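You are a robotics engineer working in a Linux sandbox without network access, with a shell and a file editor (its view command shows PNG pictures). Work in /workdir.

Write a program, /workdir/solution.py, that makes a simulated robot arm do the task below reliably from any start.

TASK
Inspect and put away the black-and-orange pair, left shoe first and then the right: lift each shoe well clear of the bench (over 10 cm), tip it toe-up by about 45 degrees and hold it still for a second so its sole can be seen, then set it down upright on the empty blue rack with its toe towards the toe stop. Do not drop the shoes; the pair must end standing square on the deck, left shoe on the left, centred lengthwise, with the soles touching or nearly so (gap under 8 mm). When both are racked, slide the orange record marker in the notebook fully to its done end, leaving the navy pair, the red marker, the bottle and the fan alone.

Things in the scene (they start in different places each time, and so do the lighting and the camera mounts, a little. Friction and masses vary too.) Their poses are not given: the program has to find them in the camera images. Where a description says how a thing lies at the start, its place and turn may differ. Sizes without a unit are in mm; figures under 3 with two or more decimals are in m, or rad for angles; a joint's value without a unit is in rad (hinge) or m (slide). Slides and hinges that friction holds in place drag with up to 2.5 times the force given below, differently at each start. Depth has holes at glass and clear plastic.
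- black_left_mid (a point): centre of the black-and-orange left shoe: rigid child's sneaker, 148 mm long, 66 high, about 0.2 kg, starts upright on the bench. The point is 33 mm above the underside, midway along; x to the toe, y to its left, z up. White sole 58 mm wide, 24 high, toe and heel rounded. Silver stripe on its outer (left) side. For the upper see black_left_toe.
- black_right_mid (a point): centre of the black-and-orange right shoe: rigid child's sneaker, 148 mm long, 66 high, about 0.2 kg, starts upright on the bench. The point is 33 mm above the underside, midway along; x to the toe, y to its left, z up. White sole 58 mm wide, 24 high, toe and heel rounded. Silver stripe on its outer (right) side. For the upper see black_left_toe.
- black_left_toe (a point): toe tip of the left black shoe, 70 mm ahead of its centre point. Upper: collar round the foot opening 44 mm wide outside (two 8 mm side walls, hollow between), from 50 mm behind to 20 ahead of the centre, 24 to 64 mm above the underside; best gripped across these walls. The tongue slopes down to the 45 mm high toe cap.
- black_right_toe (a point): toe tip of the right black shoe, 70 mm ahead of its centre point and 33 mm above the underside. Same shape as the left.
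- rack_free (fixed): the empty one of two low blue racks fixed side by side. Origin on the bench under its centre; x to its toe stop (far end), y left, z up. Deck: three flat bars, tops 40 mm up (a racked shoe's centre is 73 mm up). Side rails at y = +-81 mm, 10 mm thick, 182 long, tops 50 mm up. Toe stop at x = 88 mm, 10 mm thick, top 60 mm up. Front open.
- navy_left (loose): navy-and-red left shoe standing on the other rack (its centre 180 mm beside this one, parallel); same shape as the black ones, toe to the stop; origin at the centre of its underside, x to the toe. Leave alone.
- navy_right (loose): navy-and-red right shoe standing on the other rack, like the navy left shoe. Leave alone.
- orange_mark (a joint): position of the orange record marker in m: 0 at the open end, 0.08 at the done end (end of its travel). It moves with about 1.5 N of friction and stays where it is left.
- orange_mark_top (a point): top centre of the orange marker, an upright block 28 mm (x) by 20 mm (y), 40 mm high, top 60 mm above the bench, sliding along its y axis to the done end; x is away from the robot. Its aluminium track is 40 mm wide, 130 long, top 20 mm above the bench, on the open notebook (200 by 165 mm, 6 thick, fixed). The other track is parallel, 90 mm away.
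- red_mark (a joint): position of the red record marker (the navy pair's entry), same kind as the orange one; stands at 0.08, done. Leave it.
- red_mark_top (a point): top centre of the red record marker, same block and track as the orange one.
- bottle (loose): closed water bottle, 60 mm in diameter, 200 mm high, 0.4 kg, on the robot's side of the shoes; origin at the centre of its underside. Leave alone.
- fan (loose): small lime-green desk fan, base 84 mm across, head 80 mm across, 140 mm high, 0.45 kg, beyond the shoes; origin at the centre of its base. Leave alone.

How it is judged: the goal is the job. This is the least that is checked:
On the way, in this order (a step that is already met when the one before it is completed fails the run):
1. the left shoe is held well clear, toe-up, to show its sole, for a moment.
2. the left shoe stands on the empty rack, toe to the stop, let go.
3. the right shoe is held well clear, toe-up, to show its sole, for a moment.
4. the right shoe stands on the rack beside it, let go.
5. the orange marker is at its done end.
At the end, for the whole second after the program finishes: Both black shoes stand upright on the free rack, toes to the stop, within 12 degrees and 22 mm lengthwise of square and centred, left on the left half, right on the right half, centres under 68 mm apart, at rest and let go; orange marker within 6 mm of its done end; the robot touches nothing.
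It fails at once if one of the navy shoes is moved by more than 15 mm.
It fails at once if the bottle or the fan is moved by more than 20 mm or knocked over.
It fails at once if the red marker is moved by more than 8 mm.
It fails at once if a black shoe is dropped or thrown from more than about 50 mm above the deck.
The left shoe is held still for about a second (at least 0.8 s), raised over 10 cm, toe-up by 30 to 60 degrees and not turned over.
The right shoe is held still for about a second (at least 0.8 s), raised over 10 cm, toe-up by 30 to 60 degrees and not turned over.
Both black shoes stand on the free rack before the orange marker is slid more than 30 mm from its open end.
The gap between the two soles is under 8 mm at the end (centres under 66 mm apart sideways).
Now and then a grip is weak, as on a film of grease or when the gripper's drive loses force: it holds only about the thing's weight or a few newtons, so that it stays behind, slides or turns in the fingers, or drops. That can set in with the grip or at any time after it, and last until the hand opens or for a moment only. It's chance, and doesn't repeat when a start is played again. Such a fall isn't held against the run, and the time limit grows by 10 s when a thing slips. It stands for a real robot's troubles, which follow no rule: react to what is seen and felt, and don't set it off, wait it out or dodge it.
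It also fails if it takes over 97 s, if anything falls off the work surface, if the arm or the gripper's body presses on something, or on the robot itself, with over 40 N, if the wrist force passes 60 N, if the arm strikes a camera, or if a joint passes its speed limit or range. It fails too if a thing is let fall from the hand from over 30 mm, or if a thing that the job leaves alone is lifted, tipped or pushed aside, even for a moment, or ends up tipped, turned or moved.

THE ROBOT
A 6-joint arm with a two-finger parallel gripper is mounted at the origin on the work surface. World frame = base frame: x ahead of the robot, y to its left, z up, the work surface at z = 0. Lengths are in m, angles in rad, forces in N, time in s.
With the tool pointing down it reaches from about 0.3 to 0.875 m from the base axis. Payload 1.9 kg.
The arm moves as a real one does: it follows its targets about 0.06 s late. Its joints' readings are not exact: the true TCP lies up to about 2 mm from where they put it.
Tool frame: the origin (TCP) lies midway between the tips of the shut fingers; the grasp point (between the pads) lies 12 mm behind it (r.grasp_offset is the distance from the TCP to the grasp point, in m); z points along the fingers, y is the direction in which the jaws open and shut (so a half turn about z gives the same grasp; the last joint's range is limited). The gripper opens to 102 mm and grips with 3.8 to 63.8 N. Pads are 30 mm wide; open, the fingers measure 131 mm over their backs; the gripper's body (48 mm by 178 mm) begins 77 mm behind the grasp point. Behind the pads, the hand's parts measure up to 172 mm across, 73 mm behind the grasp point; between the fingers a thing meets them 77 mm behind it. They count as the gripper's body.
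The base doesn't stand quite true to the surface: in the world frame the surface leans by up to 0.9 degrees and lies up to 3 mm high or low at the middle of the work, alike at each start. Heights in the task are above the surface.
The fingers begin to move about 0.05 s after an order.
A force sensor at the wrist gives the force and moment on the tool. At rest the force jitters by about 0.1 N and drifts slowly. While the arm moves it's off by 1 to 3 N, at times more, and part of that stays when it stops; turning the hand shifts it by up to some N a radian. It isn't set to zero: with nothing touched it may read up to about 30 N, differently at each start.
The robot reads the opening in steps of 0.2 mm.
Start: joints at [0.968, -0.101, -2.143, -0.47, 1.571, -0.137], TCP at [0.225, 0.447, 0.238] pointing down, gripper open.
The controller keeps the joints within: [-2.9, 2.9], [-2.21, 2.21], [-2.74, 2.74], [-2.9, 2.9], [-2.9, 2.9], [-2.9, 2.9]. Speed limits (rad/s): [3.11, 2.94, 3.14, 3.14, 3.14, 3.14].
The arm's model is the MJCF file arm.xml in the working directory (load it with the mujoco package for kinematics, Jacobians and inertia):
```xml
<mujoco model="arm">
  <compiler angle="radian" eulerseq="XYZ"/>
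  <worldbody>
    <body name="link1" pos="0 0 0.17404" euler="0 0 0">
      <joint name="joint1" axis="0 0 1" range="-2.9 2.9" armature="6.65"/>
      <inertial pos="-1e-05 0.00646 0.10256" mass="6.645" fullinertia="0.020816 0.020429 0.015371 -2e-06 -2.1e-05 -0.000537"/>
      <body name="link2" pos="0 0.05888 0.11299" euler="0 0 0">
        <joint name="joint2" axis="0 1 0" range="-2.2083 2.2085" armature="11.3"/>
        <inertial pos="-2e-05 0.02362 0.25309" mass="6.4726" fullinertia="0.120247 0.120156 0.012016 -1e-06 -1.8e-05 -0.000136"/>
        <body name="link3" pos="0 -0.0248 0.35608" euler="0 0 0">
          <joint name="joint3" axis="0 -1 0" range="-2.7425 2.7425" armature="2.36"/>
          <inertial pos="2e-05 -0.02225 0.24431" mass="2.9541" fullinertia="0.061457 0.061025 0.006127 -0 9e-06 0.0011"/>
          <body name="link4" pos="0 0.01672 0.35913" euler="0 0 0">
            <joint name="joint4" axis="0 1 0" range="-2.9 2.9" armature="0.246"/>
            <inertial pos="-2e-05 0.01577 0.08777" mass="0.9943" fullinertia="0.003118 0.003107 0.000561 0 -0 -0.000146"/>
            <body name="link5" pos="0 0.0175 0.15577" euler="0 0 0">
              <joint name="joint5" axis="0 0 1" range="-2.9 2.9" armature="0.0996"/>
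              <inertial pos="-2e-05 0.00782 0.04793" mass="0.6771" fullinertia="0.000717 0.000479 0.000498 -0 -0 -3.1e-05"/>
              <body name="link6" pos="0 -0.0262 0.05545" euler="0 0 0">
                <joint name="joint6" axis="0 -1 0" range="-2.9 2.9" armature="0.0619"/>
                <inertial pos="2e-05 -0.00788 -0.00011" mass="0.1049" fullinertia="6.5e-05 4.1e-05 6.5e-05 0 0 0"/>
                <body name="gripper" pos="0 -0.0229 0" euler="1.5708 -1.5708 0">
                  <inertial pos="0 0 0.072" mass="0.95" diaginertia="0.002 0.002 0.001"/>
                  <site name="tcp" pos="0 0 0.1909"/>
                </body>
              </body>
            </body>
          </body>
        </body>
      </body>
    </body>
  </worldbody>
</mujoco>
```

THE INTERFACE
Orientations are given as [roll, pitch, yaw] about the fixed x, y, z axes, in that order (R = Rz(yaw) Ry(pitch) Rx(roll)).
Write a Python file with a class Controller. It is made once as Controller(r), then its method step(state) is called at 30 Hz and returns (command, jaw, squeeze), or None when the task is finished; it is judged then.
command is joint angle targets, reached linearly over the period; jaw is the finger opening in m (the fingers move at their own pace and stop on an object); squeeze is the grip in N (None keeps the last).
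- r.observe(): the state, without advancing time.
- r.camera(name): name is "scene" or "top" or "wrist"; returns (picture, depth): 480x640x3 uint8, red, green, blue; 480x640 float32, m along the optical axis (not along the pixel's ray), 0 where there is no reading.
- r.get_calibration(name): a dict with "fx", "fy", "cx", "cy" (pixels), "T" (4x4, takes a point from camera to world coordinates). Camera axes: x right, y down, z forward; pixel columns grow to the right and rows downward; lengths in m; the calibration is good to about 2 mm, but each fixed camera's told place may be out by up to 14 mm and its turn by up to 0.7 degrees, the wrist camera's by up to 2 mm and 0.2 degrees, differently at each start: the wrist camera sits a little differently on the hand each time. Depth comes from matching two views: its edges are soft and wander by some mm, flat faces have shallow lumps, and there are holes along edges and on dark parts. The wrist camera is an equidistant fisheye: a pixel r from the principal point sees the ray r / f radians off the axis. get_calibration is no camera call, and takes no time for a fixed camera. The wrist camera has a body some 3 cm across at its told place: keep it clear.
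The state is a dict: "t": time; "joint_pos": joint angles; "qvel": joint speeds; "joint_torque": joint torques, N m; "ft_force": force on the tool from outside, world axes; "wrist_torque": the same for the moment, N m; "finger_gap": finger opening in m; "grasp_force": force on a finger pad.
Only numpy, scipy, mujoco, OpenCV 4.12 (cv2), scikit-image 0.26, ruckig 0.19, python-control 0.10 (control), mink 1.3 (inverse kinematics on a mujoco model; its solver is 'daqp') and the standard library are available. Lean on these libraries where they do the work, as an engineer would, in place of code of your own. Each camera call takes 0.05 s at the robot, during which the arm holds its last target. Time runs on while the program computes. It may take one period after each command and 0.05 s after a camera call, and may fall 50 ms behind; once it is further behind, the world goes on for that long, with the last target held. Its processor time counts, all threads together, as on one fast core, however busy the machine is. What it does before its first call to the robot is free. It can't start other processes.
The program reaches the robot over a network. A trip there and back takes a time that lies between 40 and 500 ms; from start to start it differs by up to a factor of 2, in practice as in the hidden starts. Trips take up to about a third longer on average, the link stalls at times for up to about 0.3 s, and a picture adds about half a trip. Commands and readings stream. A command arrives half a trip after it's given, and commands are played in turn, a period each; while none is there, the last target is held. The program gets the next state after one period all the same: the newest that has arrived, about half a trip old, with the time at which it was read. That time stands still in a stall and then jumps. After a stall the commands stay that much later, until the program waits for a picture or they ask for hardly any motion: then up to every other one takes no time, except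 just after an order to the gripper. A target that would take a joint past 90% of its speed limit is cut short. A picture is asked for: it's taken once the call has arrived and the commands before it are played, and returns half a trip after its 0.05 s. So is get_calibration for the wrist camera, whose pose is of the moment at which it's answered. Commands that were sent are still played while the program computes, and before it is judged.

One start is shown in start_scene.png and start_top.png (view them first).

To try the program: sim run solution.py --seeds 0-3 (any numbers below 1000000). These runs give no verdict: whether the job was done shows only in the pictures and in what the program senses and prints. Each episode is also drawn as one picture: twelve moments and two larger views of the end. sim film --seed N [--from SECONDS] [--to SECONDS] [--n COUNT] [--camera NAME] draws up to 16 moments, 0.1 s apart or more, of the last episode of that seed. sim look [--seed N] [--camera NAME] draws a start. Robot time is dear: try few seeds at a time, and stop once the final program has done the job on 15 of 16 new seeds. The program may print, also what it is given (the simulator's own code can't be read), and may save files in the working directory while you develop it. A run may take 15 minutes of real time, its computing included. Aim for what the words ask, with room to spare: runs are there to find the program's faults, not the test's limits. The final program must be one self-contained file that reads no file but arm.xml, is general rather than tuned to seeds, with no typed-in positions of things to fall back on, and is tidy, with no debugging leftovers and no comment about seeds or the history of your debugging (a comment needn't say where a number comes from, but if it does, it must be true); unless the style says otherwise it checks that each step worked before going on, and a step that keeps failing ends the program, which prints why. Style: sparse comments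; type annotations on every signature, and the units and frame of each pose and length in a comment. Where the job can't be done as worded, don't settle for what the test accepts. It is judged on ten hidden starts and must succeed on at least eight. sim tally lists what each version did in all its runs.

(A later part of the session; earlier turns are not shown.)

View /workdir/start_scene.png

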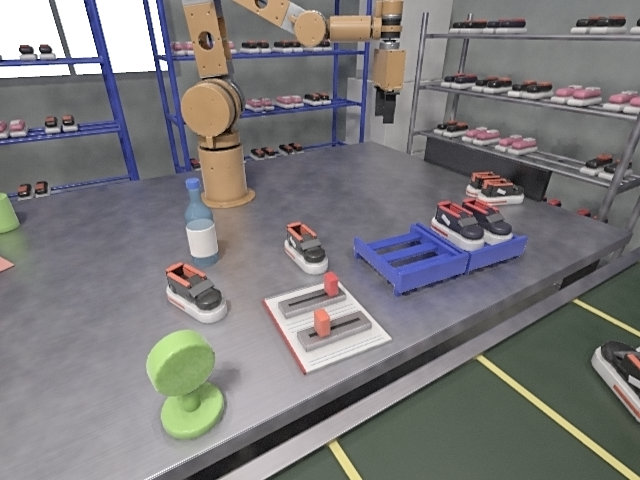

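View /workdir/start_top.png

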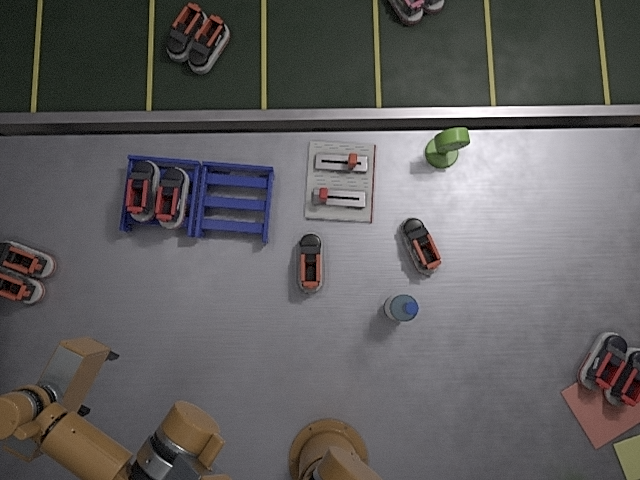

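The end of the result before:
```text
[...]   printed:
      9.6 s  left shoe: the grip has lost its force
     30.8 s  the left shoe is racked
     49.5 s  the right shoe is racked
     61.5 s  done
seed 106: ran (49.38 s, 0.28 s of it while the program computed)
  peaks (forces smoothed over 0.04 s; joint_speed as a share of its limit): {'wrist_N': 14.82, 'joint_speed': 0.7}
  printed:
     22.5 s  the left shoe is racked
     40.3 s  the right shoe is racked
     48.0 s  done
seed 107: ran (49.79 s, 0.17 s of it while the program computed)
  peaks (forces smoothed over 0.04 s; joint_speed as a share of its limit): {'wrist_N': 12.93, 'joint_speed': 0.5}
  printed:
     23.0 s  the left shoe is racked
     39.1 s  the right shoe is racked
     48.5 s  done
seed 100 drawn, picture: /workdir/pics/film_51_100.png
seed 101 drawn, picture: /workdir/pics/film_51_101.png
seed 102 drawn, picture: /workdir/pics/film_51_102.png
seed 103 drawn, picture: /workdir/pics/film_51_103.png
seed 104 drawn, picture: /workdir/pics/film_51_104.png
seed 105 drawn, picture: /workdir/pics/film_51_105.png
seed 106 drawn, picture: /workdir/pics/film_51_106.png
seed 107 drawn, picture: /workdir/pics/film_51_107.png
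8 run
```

```bash
cd /workdir; cat > ends.py <<'E'
import cv2,sys,numpy as np
I=[cv2.imread(f)[675:] for f in sys.argv[1:]]
I=[np.hstack([i[60:400,:420],i[100:440,680:1200]]) for i in I]
cv2.imwrite('m.png',np.vstack([np.hstack(I[k:k+2]) for k in range(0,len(I),2)]))
E
python ends.py pics/film_51_10?.png; sim film --seed 105 --from 8 --to 62 --n 16
```

View /workdir/m.png

View /workdir/pics/film_51_105.png

```text
picture: /workdir/pics/part_4_105.png
```

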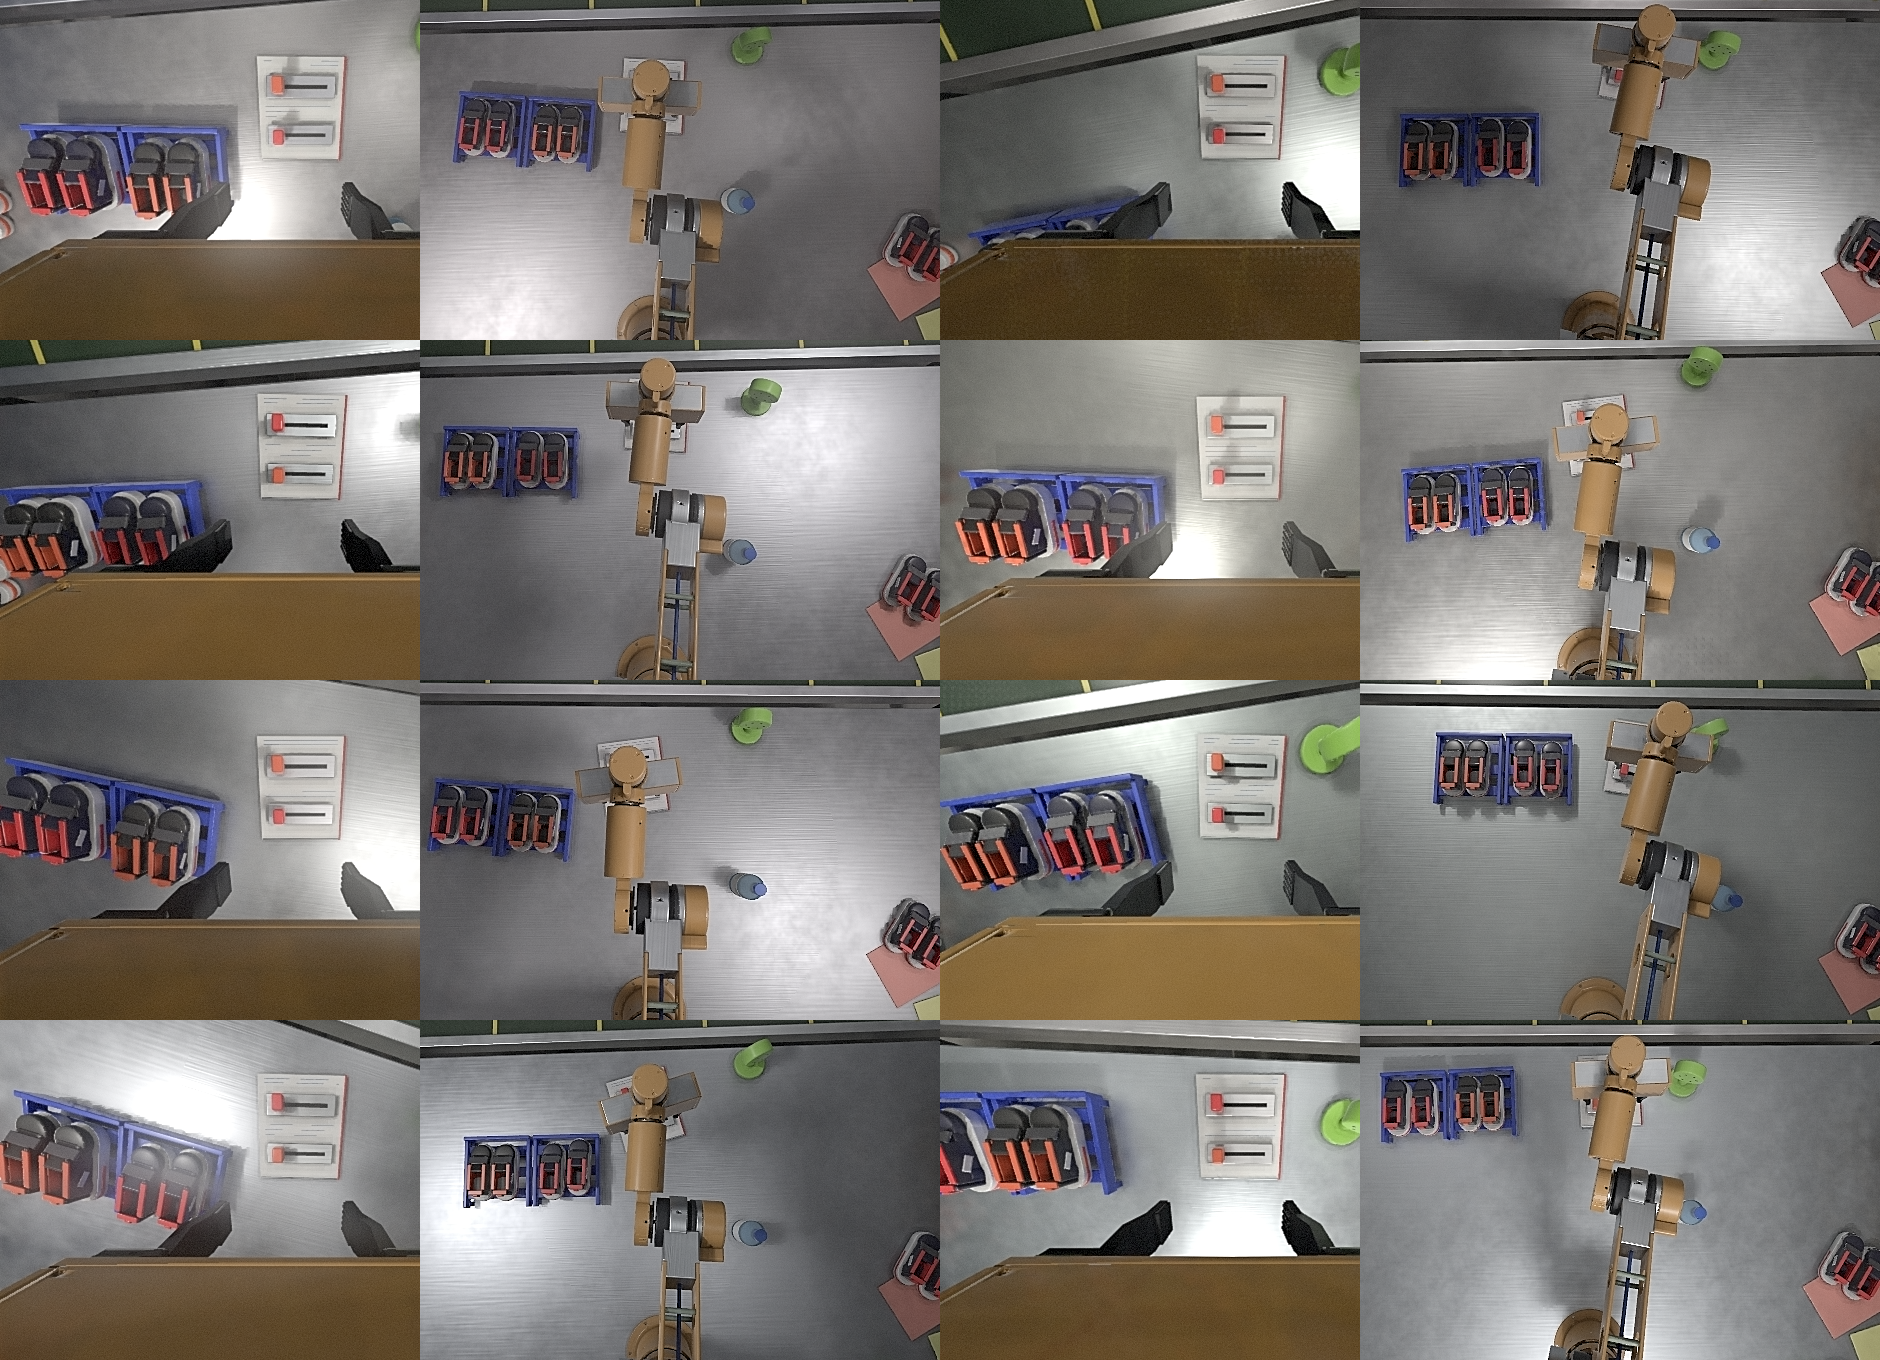

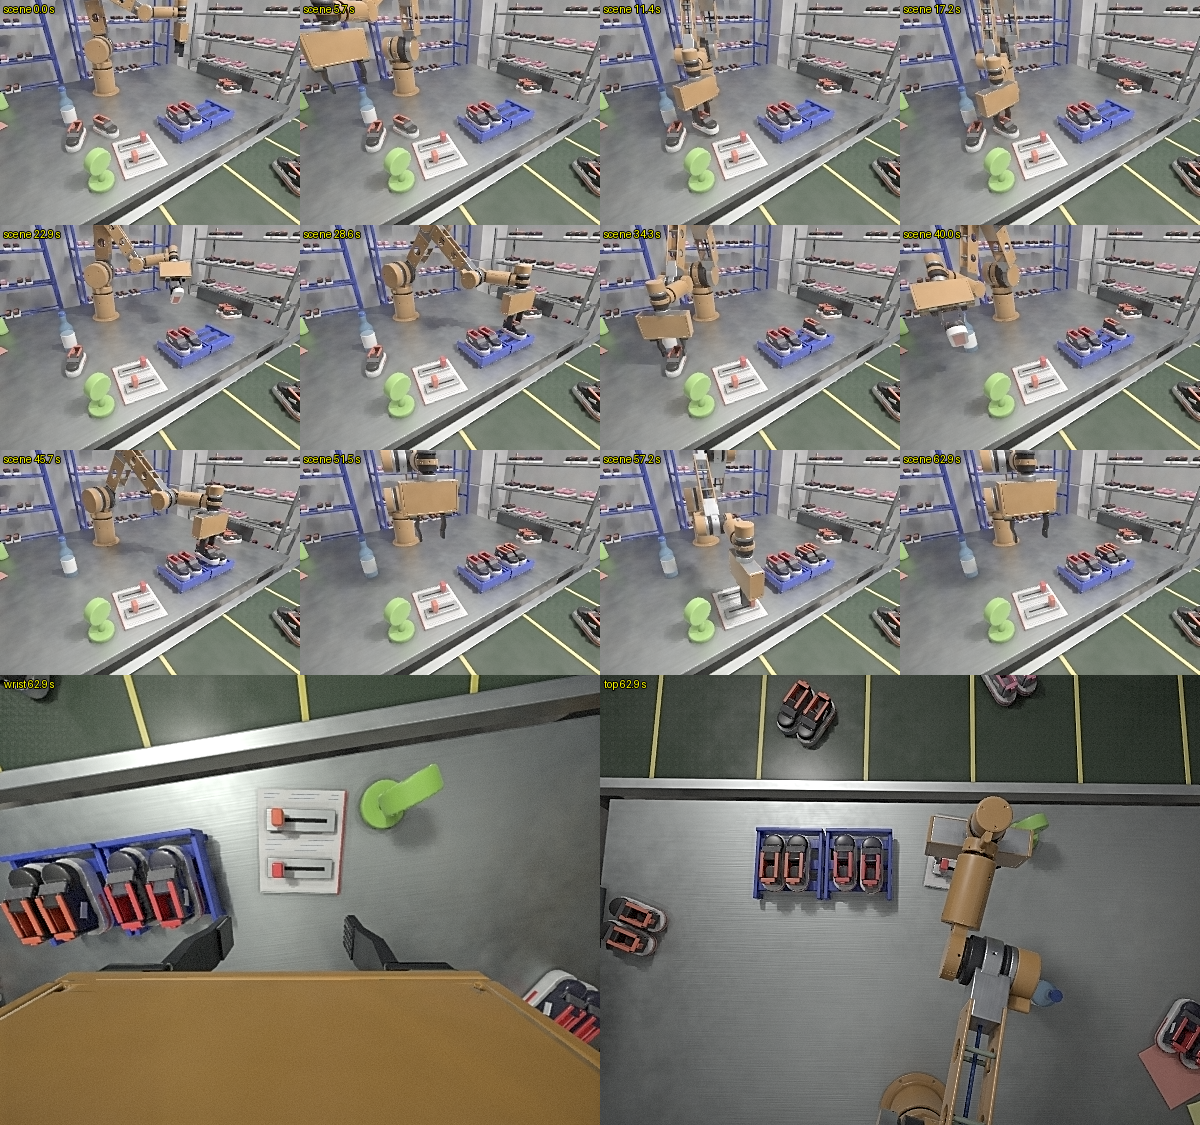

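```bash
cd /workdir; sim run solution.py --seeds 108-115 | grep -v drawn; python ends.py $(ls pics/film_*_10[89].png pics/film_*_11[0-5].png)
```

View /workdir/m.png

```text
seed 108: ran (50.33 s, 0.5 s of it while the program computed)
  peaks (forces smoothed over 0.04 s; joint_speed as a share of its limit): {'wrist_N': 12.29, 'joint_speed': 0.58}
  printed:
     23.3 s  the left shoe is racked
     41.2 s  the right shoe is racked
     49.0 s  done
seed 109: ran (47.25 s, 0.35 s of it while the program computed)
  peaks (forces smoothed over 0.04 s; joint_speed as a share of its limit): {'wrist_N': 12.63, 'joint_speed': 0.47}
  printed:
     20.7 s  the left shoe is racked
     38.2 s  the right shoe is racked
     45.9 s  done
seed 110: ran (50.75 s, 0.18 s of it while the program computed)
  peaks (forces smoothed over 0.04 s; joint_speed as a share of its limit): {'wrist_N': 12.34, 'joint_speed': 0.72}
  printed:
     23.6 s  the left shoe is racked
     41.4 s  the right shoe is racked
     49.4 s  done
seed 111: ran (48.43 s, 0.15 s of it while the program computed)
  peaks (forces smoothed over 0.04 s; joint_speed as a share of its limit): {'wrist_N': 13.2, 'joint_speed': 0.52}
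  printed:
     22.1 s  the left shoe is racked
     39.4 s  the right shoe is racked
     47.1 s  done
seed 112: ran (51.75 s, 0.1 s of it while the program computed)
  peaks (forces smoothed over 0.04 s; joint_speed as a share of its limit): {'wrist_N': 9.68, 'joint_speed': 0.53}
  printed:
     22.2 s  the left shoe is racked
     40.2 s  the right shoe is racked
     50.4 s  done
seed 113: ran (57.49 s, 0.17 s of it while the program computed)
  peaks (forces smoothed over 0.04 s; joint_speed as a share of its limit): {'wrist_N': 10.05, 'joint_speed': 0.62}
  printed:
      9.1 s  left shoe: the grip has lost its force
     29.1 s  the left shoe is racked
     46.3 s  the right shoe is racked
     56.1 s  done
seed 114: ran (58.49 s, 0.39 s of it while the program computed)
  peaks (forces smoothed over 0.04 s; joint_speed as a share of its limit): {'wrist_N': 11.18, 'joint_speed': 0.64}
  printed:
     24.8 s  the left shoe is racked
     44.6 s  the right shoe is racked
     57.1 s  done
seed 115: ran (55.03 s, 0.28 s of it while the program computed)
  peaks (forces smoothed over 0.04 s; joint_speed as a share of its limit): {'wrist_N': 12.8, 'joint_speed': 0.48}
  printed:
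     20.8 s  the left shoe is racked
     24.6 s  right shoe: the grip has lost its force
     43.6 s  the right shoe is racked
     53.7 s  done
8 run
```

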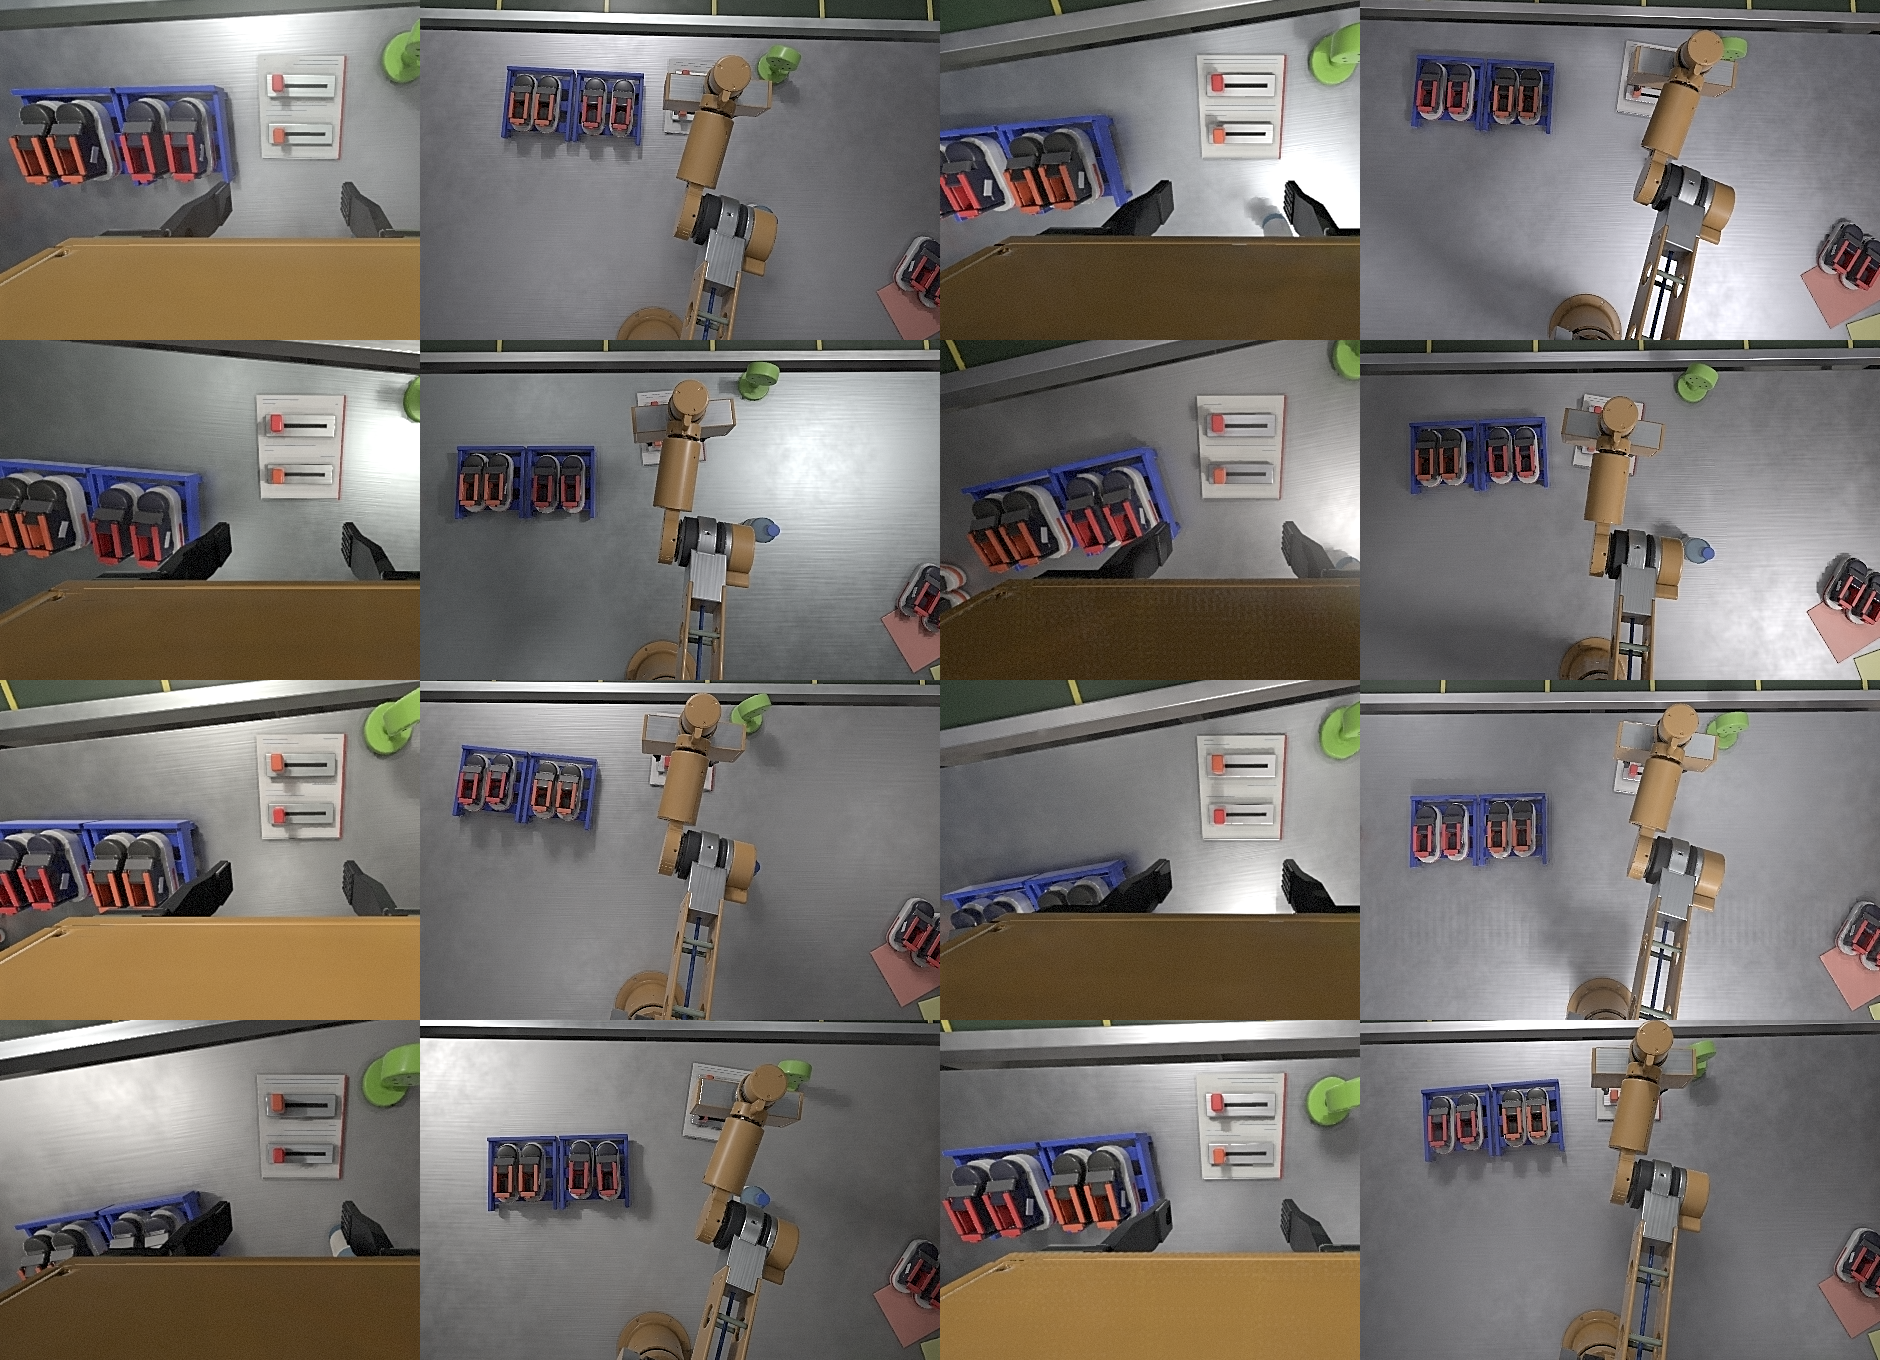

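```bash
cd /workdir; a=$(sim film --seed 101 --from 40.3 --to 41 --n 2 --camera wrist | cut -d' ' -f2); b=$(sim film --seed 113 --from 47.6 --to 48.2 --n 2 --camera wrist| cut -d' ' -f2); c=$(sim film --seed 114 --from 45.3 --to 46 --n 2 --camera wrist| cut -d' ' -f2); d=$(sim film --seed 114 --from 46 --to 57 --n 12| cut -d' ' -f2);  a=$(sim film --seed 101 --from 39.5 --to 39.9 --n 2 --camera wrist | cut -d' ' -f2); b=$(sim film --seed 113 --from 46.9 --to 47.3 --n 2 --camera wrist| cut -d' ' -f2); python -c "
import cv2,numpy as np,sys
I=[cv2.imread(f) for f in sys.argv[1:]];I=[cv2.resize(i,(1200,i.shape[0]*1200//i.shape[1])) for i in I];cv2.imwrite('m.png',np.vstack(I))" $a $b $c $d; sim tally solution.py | tail -8; grep -n -i 'seed\|debug\|open(' solution.py
```

View /workdir/m.png

```text
version 8, inj.py: 1 runs, on seeds 1; peak wrist force 11 N, highest fall 7 mm, largest shift of a thing to be left alone 0 mm
version 9, inj.py: 1 runs, on seeds 1; peak wrist force 5 N, highest fall 38 mm, largest shift of a thing to be left alone 0 mm
version 10, inj.py: 1 runs, on seeds 1; peak wrist force 5 N, highest fall 21 mm, largest shift of a thing to be left alone 0 mm
version 11, inj.py: 1 runs, on seeds 1; peak wrist force 5 N, highest fall 15 mm, largest shift of a thing to be left alone 0 mm
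version 12, inj.py: 1 runs, on seeds 1; peak wrist force 3 N, highest fall 0 mm, largest shift of a thing to be left alone 0 mm
version 13, inj.py: 1 runs, on seeds 1; peak wrist force 6 N, highest fall 4 mm, largest shift of a thing to be left alone 0 mm
version 14, inj.py: 1 runs, on seeds 2; peak wrist force 12 N, highest fall 86 mm, largest shift of a thing to be left alone 0 mm
version 15, solution.py as it stands: 16 runs, on seeds 100-115; peak wrist force 15 N, highest fall 9 mm, largest shift of a thing to be left alone 0 mm
```

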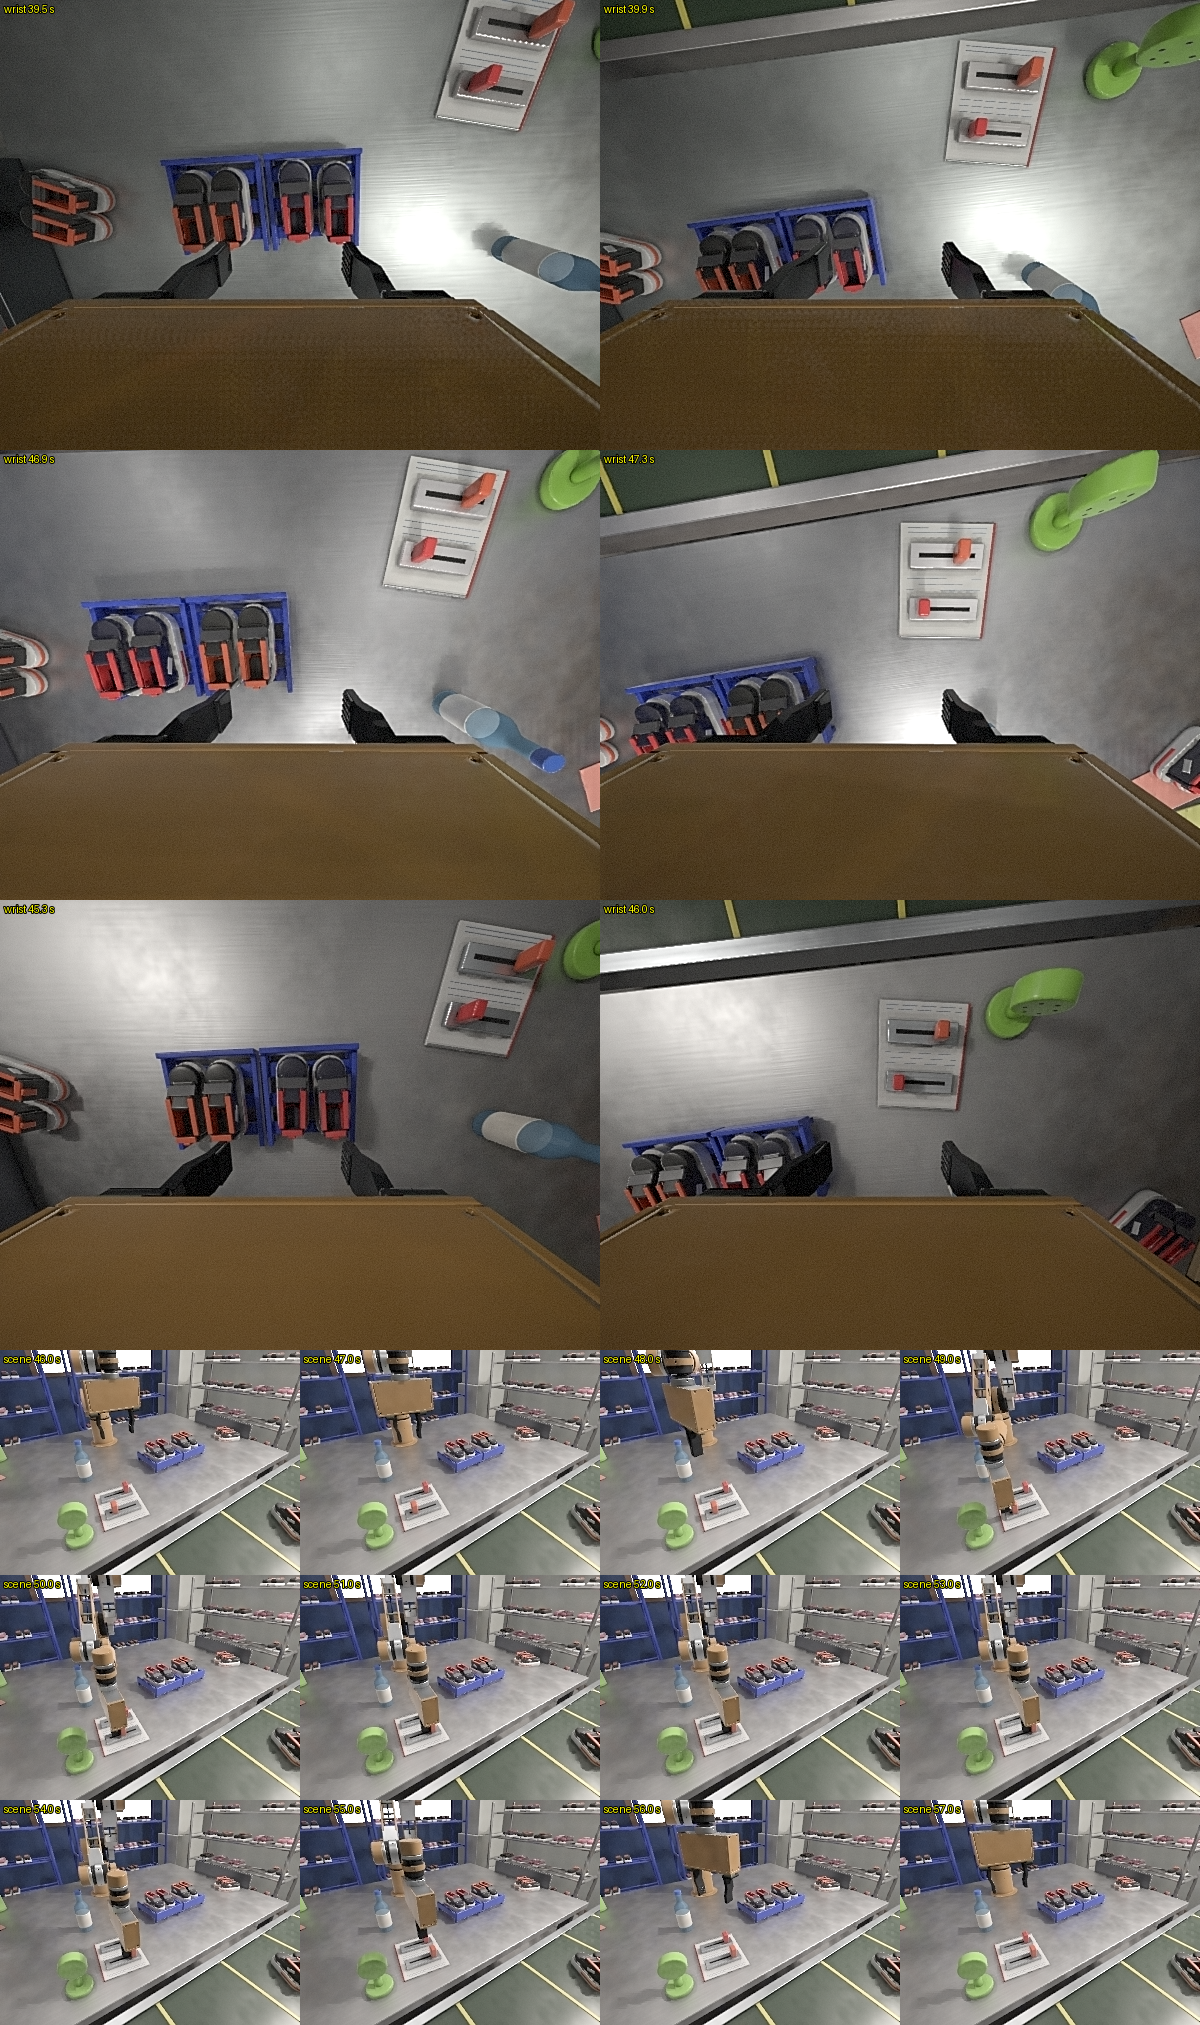

